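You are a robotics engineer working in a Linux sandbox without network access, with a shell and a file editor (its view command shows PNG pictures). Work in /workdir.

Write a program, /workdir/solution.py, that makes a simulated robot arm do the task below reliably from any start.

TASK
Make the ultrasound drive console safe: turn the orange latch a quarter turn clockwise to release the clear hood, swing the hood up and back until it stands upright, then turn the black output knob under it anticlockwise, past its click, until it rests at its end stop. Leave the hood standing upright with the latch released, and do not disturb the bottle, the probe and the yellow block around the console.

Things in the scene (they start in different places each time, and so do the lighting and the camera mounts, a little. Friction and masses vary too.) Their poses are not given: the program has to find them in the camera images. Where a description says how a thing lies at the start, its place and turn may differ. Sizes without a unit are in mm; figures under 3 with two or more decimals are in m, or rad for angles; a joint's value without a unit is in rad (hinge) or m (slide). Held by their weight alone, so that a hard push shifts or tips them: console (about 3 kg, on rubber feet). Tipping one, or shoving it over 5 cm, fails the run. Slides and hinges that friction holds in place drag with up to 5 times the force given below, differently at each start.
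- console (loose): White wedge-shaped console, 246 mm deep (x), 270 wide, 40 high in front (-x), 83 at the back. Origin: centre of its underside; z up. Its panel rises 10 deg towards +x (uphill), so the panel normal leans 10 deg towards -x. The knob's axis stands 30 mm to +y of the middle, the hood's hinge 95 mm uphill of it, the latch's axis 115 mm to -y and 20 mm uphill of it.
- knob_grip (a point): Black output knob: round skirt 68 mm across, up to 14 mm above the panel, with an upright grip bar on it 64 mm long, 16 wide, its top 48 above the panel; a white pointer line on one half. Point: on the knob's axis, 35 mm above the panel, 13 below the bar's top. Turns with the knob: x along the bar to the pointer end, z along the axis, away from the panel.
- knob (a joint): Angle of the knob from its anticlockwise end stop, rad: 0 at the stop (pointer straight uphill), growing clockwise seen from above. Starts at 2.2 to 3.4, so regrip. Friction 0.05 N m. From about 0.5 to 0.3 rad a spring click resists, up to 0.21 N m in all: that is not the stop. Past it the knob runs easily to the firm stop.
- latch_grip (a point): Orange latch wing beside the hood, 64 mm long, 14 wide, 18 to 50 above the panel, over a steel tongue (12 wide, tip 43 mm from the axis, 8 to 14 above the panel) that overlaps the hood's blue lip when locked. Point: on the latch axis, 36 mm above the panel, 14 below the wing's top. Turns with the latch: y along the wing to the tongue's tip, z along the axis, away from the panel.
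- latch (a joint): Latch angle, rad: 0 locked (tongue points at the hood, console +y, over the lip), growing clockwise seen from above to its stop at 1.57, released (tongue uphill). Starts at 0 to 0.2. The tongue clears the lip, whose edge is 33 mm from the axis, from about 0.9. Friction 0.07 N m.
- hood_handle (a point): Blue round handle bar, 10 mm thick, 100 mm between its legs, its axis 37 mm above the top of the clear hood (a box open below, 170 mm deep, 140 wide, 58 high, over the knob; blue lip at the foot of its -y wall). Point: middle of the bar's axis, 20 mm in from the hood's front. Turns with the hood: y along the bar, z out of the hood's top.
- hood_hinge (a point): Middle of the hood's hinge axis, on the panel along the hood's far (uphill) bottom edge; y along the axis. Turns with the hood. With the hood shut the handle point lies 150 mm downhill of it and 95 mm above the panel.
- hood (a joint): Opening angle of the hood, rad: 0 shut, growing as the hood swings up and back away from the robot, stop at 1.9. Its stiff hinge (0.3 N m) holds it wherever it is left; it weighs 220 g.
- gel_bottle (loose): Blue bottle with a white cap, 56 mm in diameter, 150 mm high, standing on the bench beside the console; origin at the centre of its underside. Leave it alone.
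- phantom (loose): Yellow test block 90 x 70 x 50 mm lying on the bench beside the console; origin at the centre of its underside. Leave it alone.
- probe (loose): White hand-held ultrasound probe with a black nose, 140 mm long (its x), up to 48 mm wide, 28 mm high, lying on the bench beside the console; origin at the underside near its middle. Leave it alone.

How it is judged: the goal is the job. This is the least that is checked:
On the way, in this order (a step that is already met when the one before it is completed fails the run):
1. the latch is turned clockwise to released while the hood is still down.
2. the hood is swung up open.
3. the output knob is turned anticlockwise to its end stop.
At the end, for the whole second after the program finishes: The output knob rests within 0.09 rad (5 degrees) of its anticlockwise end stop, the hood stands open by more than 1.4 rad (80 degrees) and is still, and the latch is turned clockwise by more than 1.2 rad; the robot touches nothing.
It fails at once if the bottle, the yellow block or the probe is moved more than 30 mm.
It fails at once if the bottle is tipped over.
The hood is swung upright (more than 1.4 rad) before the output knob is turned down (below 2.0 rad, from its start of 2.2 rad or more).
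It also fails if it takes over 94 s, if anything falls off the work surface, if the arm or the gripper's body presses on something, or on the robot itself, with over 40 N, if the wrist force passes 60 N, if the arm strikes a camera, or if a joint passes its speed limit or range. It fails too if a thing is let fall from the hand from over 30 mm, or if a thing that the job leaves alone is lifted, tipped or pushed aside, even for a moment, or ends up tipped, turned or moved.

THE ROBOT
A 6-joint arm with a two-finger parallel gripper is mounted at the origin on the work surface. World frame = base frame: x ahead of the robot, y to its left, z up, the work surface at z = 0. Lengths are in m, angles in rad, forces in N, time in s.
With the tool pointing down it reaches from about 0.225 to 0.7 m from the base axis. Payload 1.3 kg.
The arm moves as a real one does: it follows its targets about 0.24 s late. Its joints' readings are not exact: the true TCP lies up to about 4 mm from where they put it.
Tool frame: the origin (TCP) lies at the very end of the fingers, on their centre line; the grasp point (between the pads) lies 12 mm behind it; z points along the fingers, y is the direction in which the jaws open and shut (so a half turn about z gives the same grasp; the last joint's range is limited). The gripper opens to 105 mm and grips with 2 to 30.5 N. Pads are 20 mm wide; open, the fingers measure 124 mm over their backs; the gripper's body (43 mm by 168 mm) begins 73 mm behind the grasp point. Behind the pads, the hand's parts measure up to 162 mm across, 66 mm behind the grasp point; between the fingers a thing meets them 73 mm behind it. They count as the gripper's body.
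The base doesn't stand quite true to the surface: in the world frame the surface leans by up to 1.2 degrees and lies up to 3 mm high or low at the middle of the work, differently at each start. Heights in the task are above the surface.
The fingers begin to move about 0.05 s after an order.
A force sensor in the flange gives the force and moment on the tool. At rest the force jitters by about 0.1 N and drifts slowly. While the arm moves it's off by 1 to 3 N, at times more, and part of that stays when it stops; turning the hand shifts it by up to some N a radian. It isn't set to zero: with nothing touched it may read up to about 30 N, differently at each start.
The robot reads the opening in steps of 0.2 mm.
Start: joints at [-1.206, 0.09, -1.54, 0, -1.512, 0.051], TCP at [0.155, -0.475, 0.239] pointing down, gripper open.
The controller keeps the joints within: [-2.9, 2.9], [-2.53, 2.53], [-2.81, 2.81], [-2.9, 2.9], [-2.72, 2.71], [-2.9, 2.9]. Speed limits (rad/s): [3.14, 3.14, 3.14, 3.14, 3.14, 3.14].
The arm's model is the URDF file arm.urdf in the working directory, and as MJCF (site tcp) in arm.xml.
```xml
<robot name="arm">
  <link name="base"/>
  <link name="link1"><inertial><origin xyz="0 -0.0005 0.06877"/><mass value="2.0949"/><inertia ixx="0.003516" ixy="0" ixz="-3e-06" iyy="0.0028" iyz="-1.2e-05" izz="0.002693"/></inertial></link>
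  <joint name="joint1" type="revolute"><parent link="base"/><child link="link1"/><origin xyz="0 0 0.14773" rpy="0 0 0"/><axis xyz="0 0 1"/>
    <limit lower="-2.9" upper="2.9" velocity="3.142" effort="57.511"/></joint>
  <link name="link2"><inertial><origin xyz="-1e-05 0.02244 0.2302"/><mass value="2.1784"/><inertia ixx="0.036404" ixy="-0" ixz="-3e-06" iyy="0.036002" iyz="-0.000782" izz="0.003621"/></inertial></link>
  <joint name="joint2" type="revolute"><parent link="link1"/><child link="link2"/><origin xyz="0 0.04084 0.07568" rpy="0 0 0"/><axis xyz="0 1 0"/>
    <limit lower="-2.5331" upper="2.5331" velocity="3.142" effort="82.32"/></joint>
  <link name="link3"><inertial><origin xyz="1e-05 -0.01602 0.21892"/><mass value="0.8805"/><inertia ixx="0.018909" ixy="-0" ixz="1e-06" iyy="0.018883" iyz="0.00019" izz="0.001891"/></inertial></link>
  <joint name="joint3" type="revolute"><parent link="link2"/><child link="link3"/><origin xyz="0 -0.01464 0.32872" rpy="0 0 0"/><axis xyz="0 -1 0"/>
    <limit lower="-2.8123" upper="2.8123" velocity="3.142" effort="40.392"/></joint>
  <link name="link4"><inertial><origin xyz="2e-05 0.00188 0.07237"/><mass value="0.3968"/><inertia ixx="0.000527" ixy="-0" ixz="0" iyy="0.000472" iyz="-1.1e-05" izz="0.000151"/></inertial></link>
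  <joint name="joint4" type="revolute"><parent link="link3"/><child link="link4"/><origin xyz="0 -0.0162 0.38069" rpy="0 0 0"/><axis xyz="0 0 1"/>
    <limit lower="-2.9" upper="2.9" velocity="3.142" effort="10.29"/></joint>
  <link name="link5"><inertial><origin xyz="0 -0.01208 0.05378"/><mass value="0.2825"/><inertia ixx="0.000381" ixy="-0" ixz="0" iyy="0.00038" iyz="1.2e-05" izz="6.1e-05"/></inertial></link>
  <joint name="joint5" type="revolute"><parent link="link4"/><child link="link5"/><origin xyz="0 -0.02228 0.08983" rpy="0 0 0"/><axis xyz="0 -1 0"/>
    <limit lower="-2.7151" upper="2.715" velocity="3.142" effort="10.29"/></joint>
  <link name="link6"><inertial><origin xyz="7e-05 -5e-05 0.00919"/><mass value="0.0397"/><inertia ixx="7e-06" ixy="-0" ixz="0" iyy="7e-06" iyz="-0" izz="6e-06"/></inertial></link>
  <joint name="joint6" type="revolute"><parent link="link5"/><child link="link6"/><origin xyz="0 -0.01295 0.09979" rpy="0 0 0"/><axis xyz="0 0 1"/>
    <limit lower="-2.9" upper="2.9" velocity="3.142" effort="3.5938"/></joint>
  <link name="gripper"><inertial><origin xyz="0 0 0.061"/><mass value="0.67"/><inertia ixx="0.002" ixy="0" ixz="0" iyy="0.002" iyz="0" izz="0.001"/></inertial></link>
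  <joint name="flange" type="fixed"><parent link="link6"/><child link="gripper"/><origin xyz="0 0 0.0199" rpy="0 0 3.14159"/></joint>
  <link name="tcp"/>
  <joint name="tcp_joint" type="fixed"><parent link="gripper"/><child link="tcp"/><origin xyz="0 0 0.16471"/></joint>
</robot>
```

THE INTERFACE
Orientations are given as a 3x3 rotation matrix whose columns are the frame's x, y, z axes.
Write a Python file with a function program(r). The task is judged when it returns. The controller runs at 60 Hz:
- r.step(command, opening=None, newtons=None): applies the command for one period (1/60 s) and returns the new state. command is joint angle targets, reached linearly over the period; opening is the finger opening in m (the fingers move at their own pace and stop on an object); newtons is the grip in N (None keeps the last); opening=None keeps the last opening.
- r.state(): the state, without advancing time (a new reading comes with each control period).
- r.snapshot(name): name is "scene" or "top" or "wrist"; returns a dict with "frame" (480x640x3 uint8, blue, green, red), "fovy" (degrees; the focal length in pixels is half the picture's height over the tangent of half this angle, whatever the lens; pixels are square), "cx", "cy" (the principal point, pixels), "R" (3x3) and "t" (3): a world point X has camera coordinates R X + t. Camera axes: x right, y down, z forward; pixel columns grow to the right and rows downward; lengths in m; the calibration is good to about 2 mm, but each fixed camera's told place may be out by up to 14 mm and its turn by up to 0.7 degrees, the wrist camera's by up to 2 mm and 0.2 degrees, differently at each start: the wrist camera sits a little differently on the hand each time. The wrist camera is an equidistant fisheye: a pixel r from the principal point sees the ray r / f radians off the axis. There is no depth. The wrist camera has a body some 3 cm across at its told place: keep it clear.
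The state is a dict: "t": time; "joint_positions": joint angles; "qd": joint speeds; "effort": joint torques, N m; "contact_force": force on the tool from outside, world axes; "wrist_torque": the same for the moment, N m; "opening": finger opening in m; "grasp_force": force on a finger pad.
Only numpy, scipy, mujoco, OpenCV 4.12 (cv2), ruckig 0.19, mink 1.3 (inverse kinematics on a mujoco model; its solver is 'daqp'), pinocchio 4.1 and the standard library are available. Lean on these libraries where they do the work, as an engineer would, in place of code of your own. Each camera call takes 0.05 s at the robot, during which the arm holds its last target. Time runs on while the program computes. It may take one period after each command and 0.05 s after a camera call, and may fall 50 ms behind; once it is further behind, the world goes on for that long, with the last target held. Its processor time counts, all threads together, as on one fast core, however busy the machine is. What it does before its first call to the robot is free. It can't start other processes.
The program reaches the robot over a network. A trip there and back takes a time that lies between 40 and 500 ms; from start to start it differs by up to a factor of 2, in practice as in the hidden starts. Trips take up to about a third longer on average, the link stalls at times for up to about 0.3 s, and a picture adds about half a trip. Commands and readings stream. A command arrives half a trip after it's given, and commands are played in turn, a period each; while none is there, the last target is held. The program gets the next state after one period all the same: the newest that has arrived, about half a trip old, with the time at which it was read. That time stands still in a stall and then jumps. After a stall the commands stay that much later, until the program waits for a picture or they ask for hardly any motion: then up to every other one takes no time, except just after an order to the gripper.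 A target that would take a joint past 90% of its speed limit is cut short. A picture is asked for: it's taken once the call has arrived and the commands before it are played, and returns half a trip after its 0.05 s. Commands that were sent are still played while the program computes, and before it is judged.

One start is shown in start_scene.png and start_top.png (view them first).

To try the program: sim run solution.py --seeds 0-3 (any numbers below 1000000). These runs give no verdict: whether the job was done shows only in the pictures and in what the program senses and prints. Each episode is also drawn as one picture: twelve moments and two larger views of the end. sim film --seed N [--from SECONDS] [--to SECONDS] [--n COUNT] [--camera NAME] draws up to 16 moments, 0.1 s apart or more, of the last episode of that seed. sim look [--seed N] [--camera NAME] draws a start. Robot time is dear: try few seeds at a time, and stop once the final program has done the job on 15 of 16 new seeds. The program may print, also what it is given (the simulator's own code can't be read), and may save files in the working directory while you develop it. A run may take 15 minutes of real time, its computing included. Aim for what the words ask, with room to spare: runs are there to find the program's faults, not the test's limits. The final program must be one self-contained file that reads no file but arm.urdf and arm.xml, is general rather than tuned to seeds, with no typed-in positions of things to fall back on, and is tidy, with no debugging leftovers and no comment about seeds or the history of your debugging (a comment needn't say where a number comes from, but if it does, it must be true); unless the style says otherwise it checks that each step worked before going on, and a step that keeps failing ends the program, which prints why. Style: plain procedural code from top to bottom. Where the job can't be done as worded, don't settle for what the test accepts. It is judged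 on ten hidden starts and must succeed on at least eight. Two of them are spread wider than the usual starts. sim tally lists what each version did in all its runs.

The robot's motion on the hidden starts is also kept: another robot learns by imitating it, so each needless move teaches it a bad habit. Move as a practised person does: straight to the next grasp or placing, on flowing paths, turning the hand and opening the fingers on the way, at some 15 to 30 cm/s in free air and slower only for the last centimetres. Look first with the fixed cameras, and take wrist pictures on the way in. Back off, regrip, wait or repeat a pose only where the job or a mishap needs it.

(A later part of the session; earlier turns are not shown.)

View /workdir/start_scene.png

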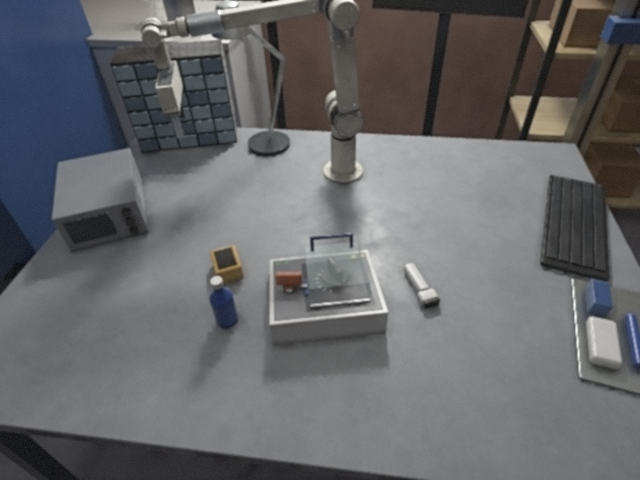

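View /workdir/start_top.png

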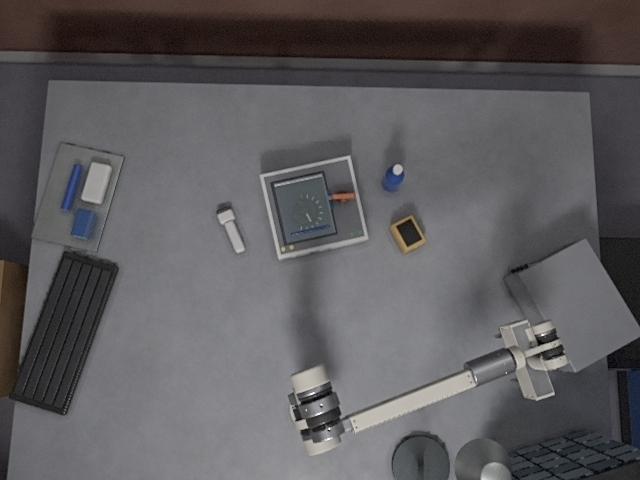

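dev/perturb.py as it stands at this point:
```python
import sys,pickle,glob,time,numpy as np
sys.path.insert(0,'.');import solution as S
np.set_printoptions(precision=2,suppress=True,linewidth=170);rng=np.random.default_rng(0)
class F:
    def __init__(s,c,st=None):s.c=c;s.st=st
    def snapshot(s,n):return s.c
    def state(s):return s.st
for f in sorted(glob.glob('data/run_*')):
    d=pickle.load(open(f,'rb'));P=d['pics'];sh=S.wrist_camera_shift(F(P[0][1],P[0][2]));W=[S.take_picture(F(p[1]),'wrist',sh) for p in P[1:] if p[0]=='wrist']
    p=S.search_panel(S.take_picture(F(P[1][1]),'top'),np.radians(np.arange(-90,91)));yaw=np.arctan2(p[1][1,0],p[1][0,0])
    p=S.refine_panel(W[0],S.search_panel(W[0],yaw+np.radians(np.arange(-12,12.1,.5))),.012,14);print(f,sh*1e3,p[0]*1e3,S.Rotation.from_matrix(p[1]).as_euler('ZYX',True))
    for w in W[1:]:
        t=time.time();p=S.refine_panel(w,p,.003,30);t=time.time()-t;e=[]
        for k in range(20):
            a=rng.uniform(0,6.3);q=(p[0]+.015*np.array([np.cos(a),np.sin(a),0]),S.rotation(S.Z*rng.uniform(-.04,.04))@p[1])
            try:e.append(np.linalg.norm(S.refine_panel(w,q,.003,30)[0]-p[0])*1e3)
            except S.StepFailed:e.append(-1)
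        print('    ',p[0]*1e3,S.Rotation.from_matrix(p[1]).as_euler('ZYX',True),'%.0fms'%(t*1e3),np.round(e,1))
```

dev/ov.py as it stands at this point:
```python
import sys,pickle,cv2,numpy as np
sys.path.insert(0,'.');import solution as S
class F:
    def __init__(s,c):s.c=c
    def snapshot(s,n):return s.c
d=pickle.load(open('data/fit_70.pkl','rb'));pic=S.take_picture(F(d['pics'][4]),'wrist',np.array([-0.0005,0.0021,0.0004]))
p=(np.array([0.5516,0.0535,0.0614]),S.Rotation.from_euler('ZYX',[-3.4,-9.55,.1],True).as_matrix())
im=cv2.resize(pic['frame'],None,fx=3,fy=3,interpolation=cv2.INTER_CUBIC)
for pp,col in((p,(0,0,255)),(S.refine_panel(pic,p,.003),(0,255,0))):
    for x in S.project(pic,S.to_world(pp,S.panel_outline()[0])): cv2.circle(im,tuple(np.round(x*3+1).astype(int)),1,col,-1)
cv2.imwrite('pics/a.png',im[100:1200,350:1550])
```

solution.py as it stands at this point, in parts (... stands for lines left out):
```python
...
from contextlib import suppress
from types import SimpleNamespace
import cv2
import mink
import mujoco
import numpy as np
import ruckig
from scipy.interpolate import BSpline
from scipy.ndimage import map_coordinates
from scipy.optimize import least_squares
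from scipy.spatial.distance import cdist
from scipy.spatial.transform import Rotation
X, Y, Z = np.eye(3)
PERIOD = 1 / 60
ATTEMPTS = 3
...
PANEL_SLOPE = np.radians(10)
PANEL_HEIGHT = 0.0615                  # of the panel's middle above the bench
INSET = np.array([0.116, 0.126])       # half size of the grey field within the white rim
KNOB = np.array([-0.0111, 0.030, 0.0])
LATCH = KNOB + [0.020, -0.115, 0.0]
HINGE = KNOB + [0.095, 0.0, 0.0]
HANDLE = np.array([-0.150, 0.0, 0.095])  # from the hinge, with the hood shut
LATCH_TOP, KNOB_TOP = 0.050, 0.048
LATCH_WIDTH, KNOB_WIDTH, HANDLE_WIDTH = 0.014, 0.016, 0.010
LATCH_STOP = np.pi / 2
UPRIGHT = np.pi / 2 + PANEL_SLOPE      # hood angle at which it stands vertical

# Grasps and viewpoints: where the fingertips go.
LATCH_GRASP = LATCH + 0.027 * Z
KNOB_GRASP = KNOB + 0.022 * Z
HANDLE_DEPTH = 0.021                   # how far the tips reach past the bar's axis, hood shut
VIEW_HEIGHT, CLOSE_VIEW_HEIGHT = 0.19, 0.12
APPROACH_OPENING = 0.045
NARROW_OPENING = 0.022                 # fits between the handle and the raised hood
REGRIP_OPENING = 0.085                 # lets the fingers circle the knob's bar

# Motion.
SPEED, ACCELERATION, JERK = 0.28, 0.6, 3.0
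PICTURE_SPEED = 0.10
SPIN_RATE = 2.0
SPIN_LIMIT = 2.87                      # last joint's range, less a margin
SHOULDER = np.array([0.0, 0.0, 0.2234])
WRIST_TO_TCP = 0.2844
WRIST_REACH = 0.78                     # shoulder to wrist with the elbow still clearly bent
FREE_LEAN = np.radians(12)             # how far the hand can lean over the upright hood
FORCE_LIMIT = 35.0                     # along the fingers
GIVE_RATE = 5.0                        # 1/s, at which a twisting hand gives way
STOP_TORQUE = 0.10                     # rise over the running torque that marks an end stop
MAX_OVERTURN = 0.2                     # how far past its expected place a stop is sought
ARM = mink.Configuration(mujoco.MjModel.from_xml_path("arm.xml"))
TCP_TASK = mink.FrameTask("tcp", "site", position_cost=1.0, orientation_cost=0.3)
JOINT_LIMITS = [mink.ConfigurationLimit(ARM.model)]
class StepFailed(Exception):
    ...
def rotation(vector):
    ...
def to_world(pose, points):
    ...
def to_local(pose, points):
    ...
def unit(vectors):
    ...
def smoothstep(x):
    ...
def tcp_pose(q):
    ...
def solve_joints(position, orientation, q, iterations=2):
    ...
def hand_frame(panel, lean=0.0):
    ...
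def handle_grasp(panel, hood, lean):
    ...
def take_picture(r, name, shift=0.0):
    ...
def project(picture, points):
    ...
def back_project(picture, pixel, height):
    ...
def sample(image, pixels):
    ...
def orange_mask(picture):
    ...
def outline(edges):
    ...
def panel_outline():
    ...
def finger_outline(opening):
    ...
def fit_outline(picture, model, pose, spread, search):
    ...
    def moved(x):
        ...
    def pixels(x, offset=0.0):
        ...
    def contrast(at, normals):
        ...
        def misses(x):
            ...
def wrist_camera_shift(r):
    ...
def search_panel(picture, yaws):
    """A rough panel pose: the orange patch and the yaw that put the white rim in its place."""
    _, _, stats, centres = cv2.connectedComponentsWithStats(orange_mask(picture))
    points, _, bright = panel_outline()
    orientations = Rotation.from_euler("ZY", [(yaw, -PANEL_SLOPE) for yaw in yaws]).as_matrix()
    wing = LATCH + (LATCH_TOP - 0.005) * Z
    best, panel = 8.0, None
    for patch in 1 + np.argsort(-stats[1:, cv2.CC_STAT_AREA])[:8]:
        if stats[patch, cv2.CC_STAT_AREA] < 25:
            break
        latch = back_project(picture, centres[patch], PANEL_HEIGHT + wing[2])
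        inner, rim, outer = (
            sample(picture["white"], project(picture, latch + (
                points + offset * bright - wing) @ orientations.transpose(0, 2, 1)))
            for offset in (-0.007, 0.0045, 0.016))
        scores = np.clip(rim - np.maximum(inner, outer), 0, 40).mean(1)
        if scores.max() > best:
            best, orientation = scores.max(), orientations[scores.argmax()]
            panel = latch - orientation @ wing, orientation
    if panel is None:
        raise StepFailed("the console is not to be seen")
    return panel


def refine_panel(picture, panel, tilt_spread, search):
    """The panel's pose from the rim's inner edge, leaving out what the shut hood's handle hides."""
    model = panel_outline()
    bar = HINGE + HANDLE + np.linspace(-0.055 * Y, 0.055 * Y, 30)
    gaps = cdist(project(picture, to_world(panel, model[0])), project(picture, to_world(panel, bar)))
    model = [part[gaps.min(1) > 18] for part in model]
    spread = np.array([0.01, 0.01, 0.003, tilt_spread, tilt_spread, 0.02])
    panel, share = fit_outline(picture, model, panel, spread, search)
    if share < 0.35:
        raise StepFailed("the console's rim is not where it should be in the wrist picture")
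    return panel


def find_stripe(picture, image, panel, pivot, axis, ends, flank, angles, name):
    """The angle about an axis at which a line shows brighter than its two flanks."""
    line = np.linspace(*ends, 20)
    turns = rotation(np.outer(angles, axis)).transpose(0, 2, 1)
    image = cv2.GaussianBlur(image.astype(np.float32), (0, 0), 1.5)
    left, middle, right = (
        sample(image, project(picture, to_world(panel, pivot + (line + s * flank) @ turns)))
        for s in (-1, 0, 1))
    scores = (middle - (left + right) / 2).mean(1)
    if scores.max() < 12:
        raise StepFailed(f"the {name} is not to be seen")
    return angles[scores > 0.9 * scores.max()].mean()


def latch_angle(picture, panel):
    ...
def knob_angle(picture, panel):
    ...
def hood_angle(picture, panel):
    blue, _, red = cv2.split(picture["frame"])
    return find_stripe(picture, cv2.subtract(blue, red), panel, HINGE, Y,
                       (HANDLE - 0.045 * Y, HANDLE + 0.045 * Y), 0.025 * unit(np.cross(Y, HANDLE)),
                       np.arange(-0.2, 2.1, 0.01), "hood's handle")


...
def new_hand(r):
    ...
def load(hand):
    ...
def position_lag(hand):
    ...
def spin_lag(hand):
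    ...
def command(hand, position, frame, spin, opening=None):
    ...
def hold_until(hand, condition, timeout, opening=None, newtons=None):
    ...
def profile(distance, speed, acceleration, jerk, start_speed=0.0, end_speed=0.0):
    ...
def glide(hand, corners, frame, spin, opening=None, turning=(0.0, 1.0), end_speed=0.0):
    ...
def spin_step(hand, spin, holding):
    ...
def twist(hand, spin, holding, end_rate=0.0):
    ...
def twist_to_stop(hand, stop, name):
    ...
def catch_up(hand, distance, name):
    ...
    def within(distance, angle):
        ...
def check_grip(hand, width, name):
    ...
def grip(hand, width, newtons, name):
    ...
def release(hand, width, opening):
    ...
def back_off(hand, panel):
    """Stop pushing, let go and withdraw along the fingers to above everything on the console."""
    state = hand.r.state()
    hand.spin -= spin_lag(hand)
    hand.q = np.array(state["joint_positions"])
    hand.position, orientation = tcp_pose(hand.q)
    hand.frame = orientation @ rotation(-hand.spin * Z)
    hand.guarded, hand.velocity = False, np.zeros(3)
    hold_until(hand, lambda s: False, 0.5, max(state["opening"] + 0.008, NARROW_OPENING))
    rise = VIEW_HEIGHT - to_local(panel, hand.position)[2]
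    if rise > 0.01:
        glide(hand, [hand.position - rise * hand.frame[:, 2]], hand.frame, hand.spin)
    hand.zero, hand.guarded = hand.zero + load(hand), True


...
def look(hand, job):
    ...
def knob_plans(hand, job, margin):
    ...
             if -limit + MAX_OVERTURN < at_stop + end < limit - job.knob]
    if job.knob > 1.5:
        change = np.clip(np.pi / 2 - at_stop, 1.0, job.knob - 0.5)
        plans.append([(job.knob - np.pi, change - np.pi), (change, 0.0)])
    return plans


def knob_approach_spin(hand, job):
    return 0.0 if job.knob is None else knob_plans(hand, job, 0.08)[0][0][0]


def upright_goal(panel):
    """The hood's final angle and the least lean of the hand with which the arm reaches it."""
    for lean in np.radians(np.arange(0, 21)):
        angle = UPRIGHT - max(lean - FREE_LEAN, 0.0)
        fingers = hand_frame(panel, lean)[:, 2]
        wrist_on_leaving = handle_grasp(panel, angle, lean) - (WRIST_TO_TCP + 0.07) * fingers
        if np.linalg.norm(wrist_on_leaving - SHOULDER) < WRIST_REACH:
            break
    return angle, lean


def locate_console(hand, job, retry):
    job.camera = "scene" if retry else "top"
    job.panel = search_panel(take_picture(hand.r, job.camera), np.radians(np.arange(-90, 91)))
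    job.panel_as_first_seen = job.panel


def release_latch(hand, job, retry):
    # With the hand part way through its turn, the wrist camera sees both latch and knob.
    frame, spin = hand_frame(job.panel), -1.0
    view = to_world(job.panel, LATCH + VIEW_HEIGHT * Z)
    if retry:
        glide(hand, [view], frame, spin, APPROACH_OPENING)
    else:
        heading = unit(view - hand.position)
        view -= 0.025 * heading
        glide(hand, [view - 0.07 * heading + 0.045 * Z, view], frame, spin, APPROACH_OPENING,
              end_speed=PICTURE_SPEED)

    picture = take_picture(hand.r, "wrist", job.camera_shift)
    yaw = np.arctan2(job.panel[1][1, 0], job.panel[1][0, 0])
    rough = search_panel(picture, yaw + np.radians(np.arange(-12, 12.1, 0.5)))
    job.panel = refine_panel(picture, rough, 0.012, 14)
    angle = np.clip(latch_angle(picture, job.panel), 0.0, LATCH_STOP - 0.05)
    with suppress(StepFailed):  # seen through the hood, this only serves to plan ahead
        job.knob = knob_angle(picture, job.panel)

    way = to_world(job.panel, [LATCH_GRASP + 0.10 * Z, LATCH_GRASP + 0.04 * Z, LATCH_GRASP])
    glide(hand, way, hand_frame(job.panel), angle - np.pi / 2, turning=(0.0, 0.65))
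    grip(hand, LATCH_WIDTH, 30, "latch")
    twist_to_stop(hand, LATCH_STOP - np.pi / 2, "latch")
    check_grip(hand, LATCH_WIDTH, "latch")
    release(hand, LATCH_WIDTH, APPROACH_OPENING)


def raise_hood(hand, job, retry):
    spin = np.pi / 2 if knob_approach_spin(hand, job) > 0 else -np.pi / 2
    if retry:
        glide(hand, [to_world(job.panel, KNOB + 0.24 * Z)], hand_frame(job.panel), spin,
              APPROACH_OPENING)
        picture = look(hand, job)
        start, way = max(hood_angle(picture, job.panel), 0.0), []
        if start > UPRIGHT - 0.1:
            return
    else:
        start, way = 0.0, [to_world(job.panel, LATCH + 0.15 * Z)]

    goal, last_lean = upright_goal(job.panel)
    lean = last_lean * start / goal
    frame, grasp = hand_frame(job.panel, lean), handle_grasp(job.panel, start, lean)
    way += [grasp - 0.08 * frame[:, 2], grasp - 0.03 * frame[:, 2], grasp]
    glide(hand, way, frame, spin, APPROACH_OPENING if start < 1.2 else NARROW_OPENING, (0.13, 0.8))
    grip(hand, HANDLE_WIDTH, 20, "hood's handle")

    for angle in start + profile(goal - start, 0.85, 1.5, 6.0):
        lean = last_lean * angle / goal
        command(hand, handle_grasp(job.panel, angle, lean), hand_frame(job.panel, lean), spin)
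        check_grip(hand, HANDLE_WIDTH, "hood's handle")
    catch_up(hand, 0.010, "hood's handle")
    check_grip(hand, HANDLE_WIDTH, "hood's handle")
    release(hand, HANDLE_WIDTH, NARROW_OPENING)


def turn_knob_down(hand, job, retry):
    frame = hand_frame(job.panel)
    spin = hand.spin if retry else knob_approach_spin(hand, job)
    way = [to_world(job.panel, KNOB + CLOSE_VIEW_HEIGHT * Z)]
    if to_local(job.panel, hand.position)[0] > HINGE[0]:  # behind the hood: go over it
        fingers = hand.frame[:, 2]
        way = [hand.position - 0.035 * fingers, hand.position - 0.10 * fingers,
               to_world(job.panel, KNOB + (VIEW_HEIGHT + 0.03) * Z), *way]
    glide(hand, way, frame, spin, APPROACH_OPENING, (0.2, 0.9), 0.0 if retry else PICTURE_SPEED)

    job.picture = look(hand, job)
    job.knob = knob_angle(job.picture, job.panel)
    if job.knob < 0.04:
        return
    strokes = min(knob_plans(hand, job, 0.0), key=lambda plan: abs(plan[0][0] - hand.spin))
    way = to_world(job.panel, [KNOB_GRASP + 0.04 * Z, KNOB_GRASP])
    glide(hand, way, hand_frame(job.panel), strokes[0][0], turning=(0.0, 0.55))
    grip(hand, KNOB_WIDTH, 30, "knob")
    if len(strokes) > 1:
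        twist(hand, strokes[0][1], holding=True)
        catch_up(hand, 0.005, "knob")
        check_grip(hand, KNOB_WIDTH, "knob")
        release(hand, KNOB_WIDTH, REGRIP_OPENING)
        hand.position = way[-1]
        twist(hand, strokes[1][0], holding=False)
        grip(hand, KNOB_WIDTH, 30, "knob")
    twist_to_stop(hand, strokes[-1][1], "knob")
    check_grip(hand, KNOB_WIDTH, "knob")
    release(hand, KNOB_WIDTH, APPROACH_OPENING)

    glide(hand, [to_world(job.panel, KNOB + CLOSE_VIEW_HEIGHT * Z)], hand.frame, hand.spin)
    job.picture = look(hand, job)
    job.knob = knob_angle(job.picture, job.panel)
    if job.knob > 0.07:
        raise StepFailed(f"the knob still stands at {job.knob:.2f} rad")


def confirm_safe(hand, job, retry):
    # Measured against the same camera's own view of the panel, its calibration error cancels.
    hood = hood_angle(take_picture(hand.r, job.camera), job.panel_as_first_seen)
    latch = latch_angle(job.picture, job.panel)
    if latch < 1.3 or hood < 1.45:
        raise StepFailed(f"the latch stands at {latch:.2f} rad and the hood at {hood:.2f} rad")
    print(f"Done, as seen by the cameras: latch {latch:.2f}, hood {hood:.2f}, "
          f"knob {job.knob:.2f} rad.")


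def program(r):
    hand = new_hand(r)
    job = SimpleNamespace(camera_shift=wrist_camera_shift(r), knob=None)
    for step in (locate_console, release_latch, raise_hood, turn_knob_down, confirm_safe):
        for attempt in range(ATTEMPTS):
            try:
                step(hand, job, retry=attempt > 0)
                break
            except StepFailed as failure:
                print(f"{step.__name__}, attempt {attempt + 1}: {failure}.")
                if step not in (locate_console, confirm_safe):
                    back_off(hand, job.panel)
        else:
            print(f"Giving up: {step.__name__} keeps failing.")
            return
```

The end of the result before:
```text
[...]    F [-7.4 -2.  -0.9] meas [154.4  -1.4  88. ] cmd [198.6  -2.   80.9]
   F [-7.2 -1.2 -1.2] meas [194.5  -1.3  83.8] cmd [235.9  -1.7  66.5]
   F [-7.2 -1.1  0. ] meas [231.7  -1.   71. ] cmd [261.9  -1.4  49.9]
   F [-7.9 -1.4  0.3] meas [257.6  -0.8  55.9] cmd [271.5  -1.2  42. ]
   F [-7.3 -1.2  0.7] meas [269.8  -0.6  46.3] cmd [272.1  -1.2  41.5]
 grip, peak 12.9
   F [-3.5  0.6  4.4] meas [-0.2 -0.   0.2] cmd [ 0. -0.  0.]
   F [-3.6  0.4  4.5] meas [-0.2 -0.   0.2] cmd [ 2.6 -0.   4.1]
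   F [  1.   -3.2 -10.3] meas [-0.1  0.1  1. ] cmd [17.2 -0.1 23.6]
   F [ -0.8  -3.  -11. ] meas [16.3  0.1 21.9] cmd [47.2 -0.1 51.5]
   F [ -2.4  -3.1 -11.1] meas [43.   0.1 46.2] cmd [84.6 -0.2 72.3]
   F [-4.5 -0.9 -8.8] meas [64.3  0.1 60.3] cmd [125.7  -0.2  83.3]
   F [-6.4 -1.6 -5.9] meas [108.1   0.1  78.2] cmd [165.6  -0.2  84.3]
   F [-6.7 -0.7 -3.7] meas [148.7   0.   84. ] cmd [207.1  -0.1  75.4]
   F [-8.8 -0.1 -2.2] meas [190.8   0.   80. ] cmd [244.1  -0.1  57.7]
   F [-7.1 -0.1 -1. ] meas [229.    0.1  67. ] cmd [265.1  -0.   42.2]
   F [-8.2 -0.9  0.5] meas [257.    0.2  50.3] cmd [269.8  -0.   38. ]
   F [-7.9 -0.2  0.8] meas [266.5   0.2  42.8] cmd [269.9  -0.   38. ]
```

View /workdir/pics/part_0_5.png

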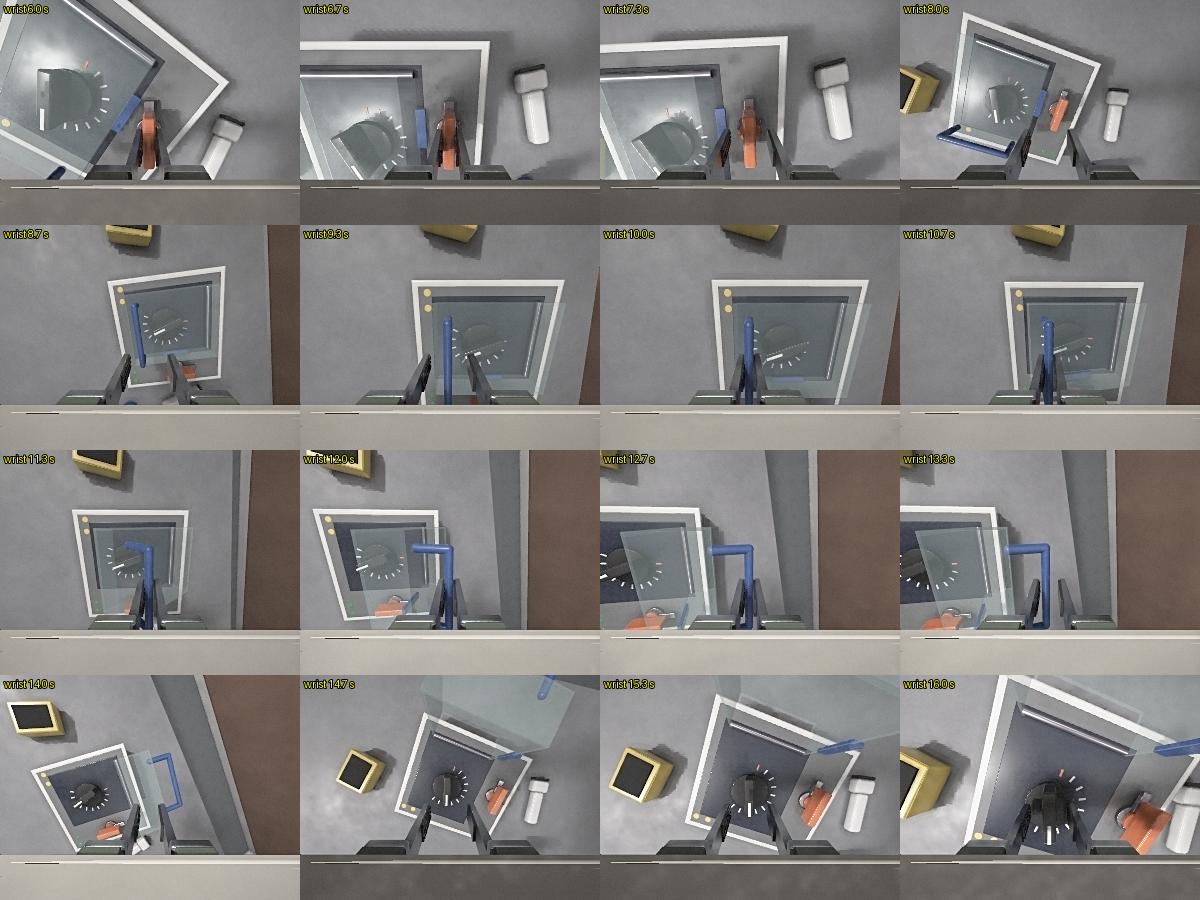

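```bash
cd /workdir; cat > dev/scores.py <<'E'
import sys,pickle,glob,cv2,numpy as np
sys.path.insert(0,'.');src=open('solution.py').read()
src=src.replace("    if scores.max() < ","    print('  %s %.0f@%.2f next %.0f'%(name,scores.max(),angles[scores.argmax()],scores[abs(angles-angles[scores.argmax()])>.3].max()),end='')\n    if scores.max() < ").replace("    if panel is None:","    print('  rim %.0f'%best,end='')\n    if panel is None:")
import types;S=types.ModuleType('S');exec(src,S.__dict__)
class F:
    def __init__(s,c,st=None):s.c=c;s.st=st
    def snapshot(s,n):return s.c
    def state(s):return s.st
out=[]
for f in sorted(glob.glob('data/run_*')):
    print(f,end='');d=pickle.load(open(f,'rb'));P=d['pics'];sh=S.wrist_camera_shift(F(P[0][1],P[0][2]));W=[S.take_picture(F(p[1]),'wrist',sh) for p in P[1:] if p[0]=='wrist']
    p0=p=S.search_panel(S.take_picture(F(P[1][1]),'top'),np.radians(np.arange(-90,91)));yaw=np.arctan2(p[1][1,0],p[1][0,0])
    p=S.refine_panel(W[0],S.search_panel(W[0],yaw+np.radians(np.arange(-12,12.1,.5))),.012,14);S.latch_angle(W[0],p);S.knob_angle(W[0],p)
    for w in W[1:]: p=S.refine_panel(w,p,.003,30);S.knob_angle(w,p)
    S.latch_angle(w,p)
    if P[-1][0]=='top':
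        pic=S.take_picture(F(P[-1][1]),'top');c=S.project(pic,S.to_world(p0,S.HINGE)).astype(int);out.append(cv2.resize(pic['frame'][c[1]-70:c[1]+30,c[0]-50:c[0]+50],None,fx=3,fy=3))
        try:S.hood_angle(pic,p0)
        except S.StepFailed:print(' FAIL',end='')
    print()
cv2.imwrite('pics/a.png',np.hstack(out[:6]))
E
python dev/scores.py
```

View /workdir/pics/a.png

```text
data/run_0.003.pkl  rim 39  rim 28  latch 199@0.05 next 70  pointer 90@2.88 next 10  pointer 147@2.84 next 13  pointer 145@-0.01 next 36  latch 132@1.64 next 80
data/run_0.004.pkl  rim 40  rim 27  latch 193@0.14 next 59  pointer 101@3.00 next 9  pointer 152@2.98 next 7  pointer 149@-0.01 next 33  latch 134@1.64 next 87  hood's handle 22@1.75 next 5
data/run_0.006.pkl  rim 40  rim 28  latch 198@0.08 next 76  pointer 101@3.05 next 7  pointer 154@3.03 next 15  pointer 155@-0.01 next 16  latch 138@1.51 next 74  hood's handle 19@1.81 next 8
data/run_0.009.pkl  rim 40  rim 26  latch 188@0.14 next 73  pointer 100@2.81 next 4  pointer 154@2.78 next 21  pointer 139@0.02 next 51  latch 132@1.66 next 94  hood's handle 27@1.73 next 7
data/run_0.016.pkl  rim 40  rim 26  latch 200@0.03 next 61  pointer 85@3.33 next 7  pointer 142@3.32 next 14  pointer 157@-0.01 next 16  latch 140@1.49 next 85  hood's handle 24@1.77 next 6
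data/run_0.017.pkl  rim 38  rim 27  latch 191@0.16 next 56  pointer 79@2.43 next 2  pointer 159@2.43 next 8  pointer 150@-0.03 next 44  latch 132@1.66 next 91  hood's handle 11@1.75 next 4 FAIL
data/run_0.036.pkl  rim 40  rim 29  latch 201@0.04 next 61  pointer 97@2.44 next 2  pointer 144@2.42 next 7  pointer 136@-0.03 next 36  latch 133@1.66 next 90  hood's handle 26@1.76 next 7
```

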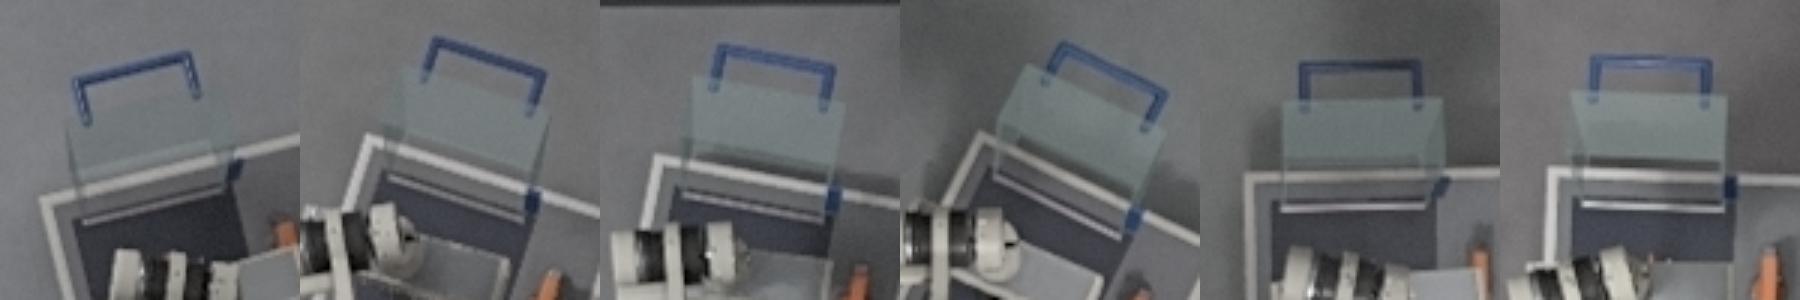

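```bash
cd /workdir; python - <<'E'
s=open('solution.py').read()
def rep(a,b):
    global s
    assert s.count(a)==1,(s.count(a),a);s=s.replace(a,b)
rep('''    blue, _, red = cv2.split(picture["frame"])
    return find_stripe(picture, cv2.subtract(blue, red), panel, HINGE, Y,''','''    blue, _, red = cv2.split(picture["frame"].astype(np.float32))
    return find_stripe(picture, 255 * (blue - red) / (blue + red + 10), panel, HINGE, Y,''')
rep("APPROACH_OPENING = 0.045","APPROACH_OPENING = 0.036")
rep("APPROACH_OPENING if start < 1.2 else NARROW_OPENING, (0.13, 0.8))","APPROACH_OPENING, (0.13, 0.8))")
rep("rise = VIEW_HEIGHT - to_local(panel, hand.position)[2]","rise = CLEAR_HEIGHT - to_local(panel, hand.position)[2]")
rep("KNOB + (VIEW_HEIGHT + 0.03) * Z","KNOB + CLEAR_HEIGHT * Z")
rep("KNOB + 0.24 * Z","KNOB + (CLEAR_HEIGHT + 0.02) * Z")
rep("VIEW_HEIGHT, CLOSE_VIEW_HEIGHT = 0.19, 0.12\n","VIEW_HEIGHT, CLOSE_VIEW_HEIGHT = 0.19, 0.12\nCLEAR_HEIGHT = 0.22                    # above the hood at any angle\n")
rep('''    gaps = cdist(project(picture, to_world(panel, model[0])), project(picture, to_world(panel, bar)))
''','''    gaps = cdist(*(project(picture, to_world(panel, points)) for points in (model[0], bar)))
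''')
rep("def locate_console(hand, job, retry):\n",'def locate_console(hand, job, retry):\n    """A first panel pose from a fixed camera, good to a few centimetres."""\n')
rep("def release_latch(hand, job, retry):\n",'def release_latch(hand, job, retry):\n    """Locate the console closely on the way in, grip the wing and turn it to its stop."""\n')
rep("def raise_hood(hand, job, retry):\n",'def raise_hood(hand, job, retry):\n    """Grip the handle and carry it round the hinge until the hood stands upright."""\n')
rep("def turn_knob_down(hand, job, retry):\n",'def turn_knob_down(hand, job, retry):\n    """Turn the knob until its stop is felt, then withdraw and see where its pointer stands."""\n')
rep("def confirm_safe(hand, job, retry):\n",'def confirm_safe(hand, job, retry):\n    """Check in the pictures that the hood and the latch have stayed as they were left."""\n')
rep("def knob_approach_spin(hand, job):\n",'def knob_approach_spin(hand, job):\n    """The spin at which the hand expects to grip the knob."""\n')
rep("    job = SimpleNamespace(camera_shift=wrist_camera_shift(r), knob=None)\n","    job = SimpleNamespace(camera_shift=wrist_camera_shift(r), camera=None, panel=None,\n                          panel_as_first_seen=None, knob=None, picture=None)\n")
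open('solution.py','w').write(s)
E
python dev/scores.py | sed 's/.*latch 1[0-9.@]* next [0-9]*//'; python dev/kin.py | awk 'NR%5==0' | cut -c1-210; awk 'length>100' solution.py; sed -n '20,75p;255,600p' solution.py
```

```text

  hood's handle 36@1.74 next 15
  hood's handle 32@1.81 next 16
  hood's handle 36@1.73 next 16
  hood's handle 33@1.77 next 14
  hood's handle 21@1.75 next 8
  hood's handle 30@1.77 next 15
(0.45, -0.15, 20, 2.3) t=18.4 grips=3 hood=1.70 elbow=1.26 q6=2.34 v=[0.5 0.7 0.8 0.2 0.6 2.5] {'fing-hood': 13, 'fing-handle': 11, 'body-hood': 22, 'body-handle': 7, 'cam-hood': 22} []
(0.45, 0.15, -30, 3.35) t=19.8 grips=3 hood=1.70 elbow=1.18 q6=2.81 v=[1.  0.6 0.6 0.1 0.6 2.4] {'fing-hood': 13, 'fing-handle': 11, 'body-hood': 22, 'body-handle': 7, 'cam-hood': 22} []
(0.55, -0.15, 20, 2.3) t=18.7 grips=3 hood=1.70 elbow=0.80 q6=2.25 v=[0.5 0.9 1.2 0.1 0.5 2.1] {'fing-hood': 13, 'fing-handle': 11, 'body-hood': 22, 'body-handle': 7, 'cam-hood': 22} []
(0.55, 0.15, -30, 3.35) t=20.0 grips=3 hood=1.70 elbow=0.68 q6=2.69 v=[0.8 0.7 1.  0.1 0.6 2.3] {'fing-hood': 13, 'fing-handle': 11, 'body-hood': 22, 'body-handle': 7, 'cam-hood': 22} []
(0.62, -0.15, 20, 2.3) t=18.9 grips=3 hood=1.70 elbow=0.46 q6=2.20 v=[0.5 1.1 1.6 0.1 0.6 2.1] {'fing-hood': 13, 'fing-handle': 11, 'body-hood': 19, 'body-handle': 7, 'cam-hood': 22} []
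(0.62, 0.15, -30, 3.35) t=20.1 grips=3 hood=1.70 elbow=0.50 q6=2.62 v=[0.7 0.8 1.  0.1 0.5 2.3] {'fing-hood': 11, 'fing-handle': 11, 'body-hood': 11, 'body-handle': 7, 'cam-hood': 22} []
(0.67, -0.15, 20, 2.3) t=18.9 grips=3 hood=1.69 elbow=0.49 q6=2.17 v=[0.5 0.9 1.2 0.2 0.5 2.1] {'fing-hood': 9, 'fing-handle': 11, 'body-hood': 6, 'body-handle': 7, 'cam-hood': 20} []
(0.67, 0.15, -30, 3.35) t=20.1 grips=3 hood=1.62 elbow=0.48 q6=2.57 v=[0.7 0.6 0.7 0.3 0.5 2.3] {'fing-hood': 9, 'fing-handle': 11, 'body-hood': 6, 'body-handle': 7, 'cam-hood': 9} []
        glide(hand, [to_world(job.panel, KNOB + (CLEAR_HEIGHT + 0.02) * Z)], hand_frame(job.panel), spin,
from scipy.spatial.transform import Rotation

X, Y, Z = np.eye(3)
PERIOD = 1 / 60
ATTEMPTS = 3

# The console, in the panel frame.
PANEL_SLOPE = np.radians(10)
PANEL_HEIGHT = 0.0615                  # of the panel's middle above the bench
INSET = np.array([0.116, 0.126])       # half size of the grey field within the white rim
KNOB = np.array([-0.0111, 0.030, 0.0])
LATCH = KNOB + [0.020, -0.115, 0.0]
HINGE = KNOB + [0.095, 0.0, 0.0]
HANDLE = np.array([-0.150, 0.0, 0.095])  # from the hinge, with the hood shut
LATCH_TOP, KNOB_TOP = 0.050, 0.048
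LATCH_WIDTH, KNOB_WIDTH, HANDLE_WIDTH = 0.014, 0.016, 0.010
LATCH_STOP = np.pi / 2
UPRIGHT = np.pi / 2 + PANEL_SLOPE      # hood angle at which it stands vertical

# Grasps and viewpoints: where the fingertips go.
LATCH_GRASP = LATCH + 0.027 * Z
KNOB_GRASP = KNOB + 0.022 * Z
HANDLE_DEPTH = 0.021                   # how far the tips reach past the bar's axis, hood shut
VIEW_HEIGHT, CLOSE_VIEW_HEIGHT = 0.19, 0.12
CLEAR_HEIGHT = 0.22                    # above the hood at any angle
APPROACH_OPENING = 0.036
NARROW_OPENING = 0.022                 # fits between the handle and the raised hood
REGRIP_OPENING = 0.085                 # lets the fingers circle the knob's bar

# Motion.
SPEED, ACCELERATION, JERK = 0.28, 0.6, 3.0
PICTURE_SPEED = 0.10
SPIN_RATE = 2.0
SPIN_LIMIT = 2.87                      # last joint's range, less a margin
SHOULDER = np.array([0.0, 0.0, 0.2234])
WRIST_TO_TCP = 0.2844
WRIST_REACH = 0.78                     # shoulder to wrist with the elbow still clearly bent
FREE_LEAN = np.radians(12)             # how far the hand can lean over the upright hood
FORCE_LIMIT = 35.0                     # along the fingers
GIVE_RATE = 5.0                        # 1/s, at which a twisting hand gives way
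STOP_TORQUE = 0.10                     # rise over the running torque that marks an end stop
MAX_OVERTURN = 0.2                     # how far past its expected place a stop is sought

ARM = mink.Configuration(mujoco.MjModel.from_xml_path("arm.xml"))
TCP_TASK = mink.FrameTask("tcp", "site", position_cost=1.0, orientation_cost=0.3)
JOINT_LIMITS = [mink.ConfigurationLimit(ARM.model)]


class StepFailed(Exception):
    """A step did not work; the message says why."""


# ---------------------------------------------------------------- geometry

def rotation(vector):
    return Rotation.from_rotvec(vector).as_matrix()
    """A rough panel pose: the orange patch and the yaw that put the white rim in its place."""
    _, _, stats, centres = cv2.connectedComponentsWithStats(orange_mask(picture))
    points, _, bright = panel_outline()
    orientations = Rotation.from_euler("ZY", [(yaw, -PANEL_SLOPE) for yaw in yaws]).as_matrix()
    wing = LATCH + (LATCH_TOP - 0.005) * Z
    best, panel = 8.0, None
    for patch in 1 + np.argsort(-stats[1:, cv2.CC_STAT_AREA])[:8]:
        if stats[patch, cv2.CC_STAT_AREA] < 25:
            break
        latch = back_project(picture, centres[patch], PANEL_HEIGHT + wing[2])
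        inner, rim, outer = (
            sample(picture["white"], project(picture, latch + (
                points + offset * bright - wing) @ orientations.transpose(0, 2, 1)))
            for offset in (-0.007, 0.0045, 0.016))
        scores = np.clip(rim - np.maximum(inner, outer), 0, 40).mean(1)
        if scores.max() > best:
            best, orientation = scores.max(), orientations[scores.argmax()]
            panel = latch - orientation @ wing, orientation
    if panel is None:
        raise StepFailed("the console is not to be seen")
    return panel


def refine_panel(picture, panel, tilt_spread, search):
    """The panel's pose from the rim's inner edge, leaving out what the shut hood's handle hides."""
    model = panel_outline()
    bar = HINGE + HANDLE + np.linspace(-0.055 * Y, 0.055 * Y, 30)
    gaps = cdist(*(project(picture, to_world(panel, points)) for points in (model[0], bar)))
    model = [part[gaps.min(1) > 18] for part in model]
    spread = np.array([0.01, 0.01, 0.003, tilt_spread, tilt_spread, 0.02])
    panel, share = fit_outline(picture, model, panel, spread, search)
    if share < 0.35:
        raise StepFailed("the console's rim is not where it should be in the wrist picture")
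    return panel


def find_stripe(picture, image, panel, pivot, axis, ends, flank, angles, name):
    """The angle about an axis at which a line shows brighter than its two flanks."""
    line = np.linspace(*ends, 20)
    turns = rotation(np.outer(angles, axis)).transpose(0, 2, 1)
    image = cv2.GaussianBlur(image.astype(np.float32), (0, 0), 1.5)
    left, middle, right = (
        sample(image, project(picture, to_world(panel, pivot + (line + s * flank) @ turns)))
        for s in (-1, 0, 1))
    scores = (middle - (left + right) / 2).mean(1)
    if scores.max() < 12:
        raise StepFailed(f"the {name} is not to be seen")
    return angles[scores > 0.9 * scores.max()].mean()


def latch_angle(picture, panel):
    return find_stripe(picture, orange_mask(picture), panel, LATCH + LATCH_TOP * Z, -Z,
                       (-0.029 * Y, 0.029 * Y), 0.010 * X, np.arange(-0.3, 1.9, 0.01), "latch")


def knob_angle(picture, panel):
    return find_stripe(picture, picture["white"], panel, KNOB + KNOB_TOP * Z, -Z,
                       (0.008 * X, 0.028 * X), 0.0055 * Y, np.arange(-0.4, 3.9, 0.01), "pointer")


def hood_angle(picture, panel):
    blue, _, red = cv2.split(picture["frame"].astype(np.float32))
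    return find_stripe(picture, 255 * (blue - red) / (blue + red + 10), panel, HINGE, Y,
                       (HANDLE - 0.045 * Y, HANDLE + 0.045 * Y), 0.025 * unit(np.cross(Y, HANDLE)),
                       np.arange(-0.2, 2.1, 0.01), "hood's handle")


# ---------------------------------------------------------------- motion

def new_hand(r):
    """What was last commanded, and the force sensor's zero."""
    q = np.array(r.state()["joint_positions"])
    position, frame = tcp_pose(q)
    hand = SimpleNamespace(r=r, q=q, position=position, frame=frame, spin=0.0,
                           velocity=np.zeros(3), zero=np.zeros(2), guarded=True)
    hand.zero = load(hand)
    return hand


def load(hand):
    """Force along and moment about the fingers, since the sensor was last zeroed.

    The sideways readings are left out: their zero wanders as the hand turns.
    """
    state = hand.r.state()
    fingers = tcp_pose(state["joint_positions"])[1][:, 2]
    return np.array([state["contact_force"], state["wrist_torque"]]) @ fingers - hand.zero


def position_lag(hand):
    return hand.position - tcp_pose(hand.r.state()["joint_positions"])[0]


def spin_lag(hand):
    return hand.q[5] - hand.r.state()["joint_positions"][5]


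def command(hand, position, frame, spin, opening=None):
    """One control period towards a pose; a large force fails the step."""
    q = solve_joints(position, frame @ rotation(spin * Z), hand.q)
    if np.linalg.norm(tcp_pose(q)[0] - position) > 0.003:
        raise StepFailed("the arm cannot reach that far")
    hand.q, hand.position, hand.frame, hand.spin = q, position, frame, spin
    hand.r.step(q, opening)
    force = abs(load(hand)[0])
    if hand.guarded and force > FORCE_LIMIT:
        raise StepFailed(f"the hand met a force of {force:.0f} N")


def hold_until(hand, condition, timeout, opening=None, newtons=None):
    for _ in range(int(timeout / PERIOD)):
        if condition(hand.r.step(hand.q, opening, newtons)):
            return True
    return False


def profile(distance, speed, acceleration, jerk, start_speed=0.0, end_speed=0.0):
    """The distance covered at each control period of a jerk-limited move."""
    request, trajectory = ruckig.InputParameter(1), ruckig.Trajectory(1)
    request.current_position, request.target_position = [0.0], [distance]
    request.current_velocity = [min(start_speed, speed)]
    request.target_velocity = [min(end_speed, speed)]
    request.max_velocity, request.max_acceleration = [speed], [acceleration]
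    request.max_jerk = [jerk]
    ruckig.Ruckig(1).calculate(request, trajectory)
    count = max(1, int(np.ceil(trajectory.duration / PERIOD)))
    times = np.linspace(0, trajectory.duration, count + 1)[1:]
    return np.array([trajectory.at_time(t)[0][0] for t in times])


def glide(hand, corners, frame, spin, opening=None, turning=(0.0, 1.0), end_speed=0.0):
    """Move to the last of the corners on a curve that rounds the others.

    The hand turns over the `turning` part of the way; half way through that, the fingers take
    their opening.
    """
    lead = [hand.position + 0.3 * hand.velocity] if hand.velocity.any() else []
    corners = np.array([hand.position, *lead, *corners])
    degree = min(2, len(corners) - 1)
    knots = np.pad(np.linspace(0, 1, len(corners) - degree + 1), degree, mode="edge")
    curve = BSpline(knots, corners, degree)(np.linspace(0, 1, 400))
    lengths = np.append(0, np.cumsum(np.linalg.norm(np.diff(curve, axis=0), axis=1)))

    first_frame, first_spin = hand.frame, hand.spin
    tilt = Rotation.from_matrix(first_frame.T @ frame).as_rotvec()
    begin, end = np.multiply(turning, lengths[-1])
    speed = min(SPEED, SPIN_RATE * (end - begin) / (1.5 * abs(spin - first_spin) + 1e-6))
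    start_speed, hand.velocity = np.linalg.norm(hand.velocity), np.zeros(3)
    for s in profile(lengths[-1], speed, ACCELERATION, JERK, start_speed, end_speed):
        part = smoothstep((s - begin) / (end - begin))
        position = np.array([np.interp(s, lengths, axis) for axis in curve.T])
        command(hand, position, first_frame @ rotation(part * tilt),
                first_spin + part * (spin - first_spin), opening if part > 0.5 else None)
    hand.velocity = min(end_speed, speed) * unit(curve[-1] - curve[-2])


def spin_step(hand, spin, holding):
    """One period of a twist. A holding hand goes where the held thing's axis pushes it."""
    give = GIVE_RATE * PERIOD * position_lag(hand) if holding else 0.0
    command(hand, hand.position - give, hand.frame, spin)


def twist(hand, spin, holding, end_rate=0.0):
    """Turn the hand about its own axis."""
    first, direction = hand.spin, np.sign(spin - hand.spin)
    for s in profile(abs(spin - first), SPIN_RATE, 4.0, 20.0, end_speed=end_rate):
        spin_step(hand, first + direction * s, holding)


def twist_to_stop(hand, stop, name):
    """Turn to the spin at which the end stop should be, and on slowly until it is felt."""
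    direction, creep = np.sign(stop - hand.spin), 0.08
    twist(hand, stop + 0.01 * direction, True, creep)
    running = -direction * load(hand)[1]
    while direction * (hand.spin - stop) < MAX_OVERTURN:
        spin_step(hand, hand.spin + direction * creep * PERIOD, True)
        torque = -direction * load(hand)[1]
        if direction * (stop - hand.spin + spin_lag(hand)) > 0.05:
            running = torque
        elif torque > running + STOP_TORQUE:
            return
    raise StepFailed(f"the {name}'s end stop was not felt")


def catch_up(hand, distance, name):
    """Wait for the lagging arm to come this close to its target; fail if it stays well short."""
    def within(distance, angle):
        return np.linalg.norm(position_lag(hand)) < distance and abs(spin_lag(hand)) < angle

    hold_until(hand, lambda state: within(distance, 0.07), 1.5)
    if not within(distance + 0.005, 0.15):
        raise StepFailed(f"the hand was held back at the {name}")


def check_grip(hand, width, name):
    opening = hand.r.state()["opening"]
    if abs(opening - width) > 0.004:
        raise StepFailed(f"the fingers are {opening * 1000:.0f} mm apart, so not on the {name}")


def grip(hand, width, newtons, name):
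    """Close on a thing of known width as soon as the arm has caught up with its target."""
    catch_up(hand, 0.002, name)
    hand.zero = hand.zero + load(hand)
    hold_until(hand, lambda s: s["grasp_force"] > 0.7 * newtons and s["opening"] < width + 0.004,
               2.0, 0.0, newtons)
    check_grip(hand, width, name)


def release(hand, width, opening):
    if not hold_until(hand, lambda s: s["opening"] > width + 0.004, 2.0, opening):
        raise StepFailed("the fingers did not open")


def back_off(hand, panel):
    """Stop pushing, let go and withdraw along the fingers to above everything on the console."""
    state = hand.r.state()
    hand.spin -= spin_lag(hand)
    hand.q = np.array(state["joint_positions"])
    hand.position, orientation = tcp_pose(hand.q)
    hand.frame = orientation @ rotation(-hand.spin * Z)
    hand.guarded, hand.velocity = False, np.zeros(3)
    hold_until(hand, lambda s: False, 0.5, max(state["opening"] + 0.008, NARROW_OPENING))
    rise = CLEAR_HEIGHT - to_local(panel, hand.position)[2]
    if rise > 0.01:
        glide(hand, [hand.position - rise * hand.frame[:, 2]], hand.frame, hand.spin)
    hand.zero, hand.guarded = hand.zero + load(hand), True


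# ---------------------------------------------------------------- the job

def look(hand, job):
    """A wrist picture, with the panel's pose brought up to date from it."""
    picture = take_picture(hand.r, "wrist", job.camera_shift)
    job.panel = refine_panel(picture, job.panel, 0.003, 30)
    return picture


def knob_plans(hand, job, margin):
    """The ways to turn the knob to its stop, best first, each a list of (start, end) spins.

    One stroke does it where the last joint's range allows; otherwise it takes two.
    """
    q = np.append(hand.q[:5], hand.q[5] - hand.spin)
    at_stop = solve_joints(to_world(job.panel, KNOB_GRASP), hand_frame(job.panel), q, 15)[5]
    limit = SPIN_LIMIT - margin
    plans = [[(end + job.knob, end)] for end in (0.0, -np.pi)
             if -limit + MAX_OVERTURN < at_stop + end < limit - job.knob]
    if job.knob > 1.5:
        change = np.clip(np.pi / 2 - at_stop, 1.0, job.knob - 0.5)
        plans.append([(job.knob - np.pi, change - np.pi), (change, 0.0)])
    return plans


def knob_approach_spin(hand, job):
    """The spin at which the hand expects to grip the knob."""
    return 0.0 if job.knob is None else knob_plans(hand, job, 0.08)[0][0][0]


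def upright_goal(panel):
    """The hood's final angle and the least lean of the hand with which the arm reaches it."""
    for lean in np.radians(np.arange(0, 21)):
        angle = UPRIGHT - max(lean - FREE_LEAN, 0.0)
        fingers = hand_frame(panel, lean)[:, 2]
        wrist_on_leaving = handle_grasp(panel, angle, lean) - (WRIST_TO_TCP + 0.07) * fingers
        if np.linalg.norm(wrist_on_leaving - SHOULDER) < WRIST_REACH:
            break
    return angle, lean


def locate_console(hand, job, retry):
    """A first panel pose from a fixed camera, good to a few centimetres."""
    job.camera = "scene" if retry else "top"
    job.panel = search_panel(take_picture(hand.r, job.camera), np.radians(np.arange(-90, 91)))
    job.panel_as_first_seen = job.panel


def release_latch(hand, job, retry):
    """Locate the console closely on the way in, grip the wing and turn it to its stop."""
    # With the hand part way through its turn, the wrist camera sees both latch and knob.
    frame, spin = hand_frame(job.panel), -1.0
    view = to_world(job.panel, LATCH + VIEW_HEIGHT * Z)
    if retry:
        glide(hand, [view], frame, spin, APPROACH_OPENING)
    else:
        heading = unit(view - hand.position)
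        view -= 0.025 * heading
        glide(hand, [view - 0.07 * heading + 0.045 * Z, view], frame, spin, APPROACH_OPENING,
              end_speed=PICTURE_SPEED)

    picture = take_picture(hand.r, "wrist", job.camera_shift)
    yaw = np.arctan2(job.panel[1][1, 0], job.panel[1][0, 0])
    rough = search_panel(picture, yaw + np.radians(np.arange(-12, 12.1, 0.5)))
    job.panel = refine_panel(picture, rough, 0.012, 14)
    angle = np.clip(latch_angle(picture, job.panel), 0.0, LATCH_STOP - 0.05)
    with suppress(StepFailed):  # seen through the hood, this only serves to plan ahead
        job.knob = knob_angle(picture, job.panel)

    way = to_world(job.panel, [LATCH_GRASP + 0.10 * Z, LATCH_GRASP + 0.04 * Z, LATCH_GRASP])
    glide(hand, way, hand_frame(job.panel), angle - np.pi / 2, turning=(0.0, 0.65))
    grip(hand, LATCH_WIDTH, 30, "latch")
    twist_to_stop(hand, LATCH_STOP - np.pi / 2, "latch")
    check_grip(hand, LATCH_WIDTH, "latch")
    release(hand, LATCH_WIDTH, APPROACH_OPENING)


def raise_hood(hand, job, retry):
    """Grip the handle and carry it round the hinge until the hood stands upright."""
    spin = np.pi / 2 if knob_approach_spin(hand, job) > 0 else -np.pi / 2
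    if retry:
        glide(hand, [to_world(job.panel, KNOB + (CLEAR_HEIGHT + 0.02) * Z)], hand_frame(job.panel), spin,
              APPROACH_OPENING)
        picture = look(hand, job)
        start, way = max(hood_angle(picture, job.panel), 0.0), []
        if start > UPRIGHT - 0.1:
            return
    else:
        start, way = 0.0, [to_world(job.panel, LATCH + 0.15 * Z)]

    goal, last_lean = upright_goal(job.panel)
    lean = last_lean * start / goal
    frame, grasp = hand_frame(job.panel, lean), handle_grasp(job.panel, start, lean)
    way += [grasp - 0.08 * frame[:, 2], grasp - 0.03 * frame[:, 2], grasp]
    glide(hand, way, frame, spin, APPROACH_OPENING, (0.13, 0.8))
    grip(hand, HANDLE_WIDTH, 20, "hood's handle")

    for angle in start + profile(goal - start, 0.85, 1.5, 6.0):
        lean = last_lean * angle / goal
        command(hand, handle_grasp(job.panel, angle, lean), hand_frame(job.panel, lean), spin)
        check_grip(hand, HANDLE_WIDTH, "hood's handle")
    catch_up(hand, 0.010, "hood's handle")
    check_grip(hand, HANDLE_WIDTH, "hood's handle")
    release(hand, HANDLE_WIDTH, NARROW_OPENING)


def turn_knob_down(hand, job, retry):
    """Turn the knob until its stop is felt, then withdraw and see where its pointer stands."""
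    frame = hand_frame(job.panel)
    spin = hand.spin if retry else knob_approach_spin(hand, job)
    way = [to_world(job.panel, KNOB + CLOSE_VIEW_HEIGHT * Z)]
    if to_local(job.panel, hand.position)[0] > HINGE[0]:  # behind the hood: go over it
        fingers = hand.frame[:, 2]
        way = [hand.position - 0.035 * fingers, hand.position - 0.10 * fingers,
               to_world(job.panel, KNOB + CLEAR_HEIGHT * Z), *way]
    glide(hand, way, frame, spin, APPROACH_OPENING, (0.2, 0.9), 0.0 if retry else PICTURE_SPEED)
```

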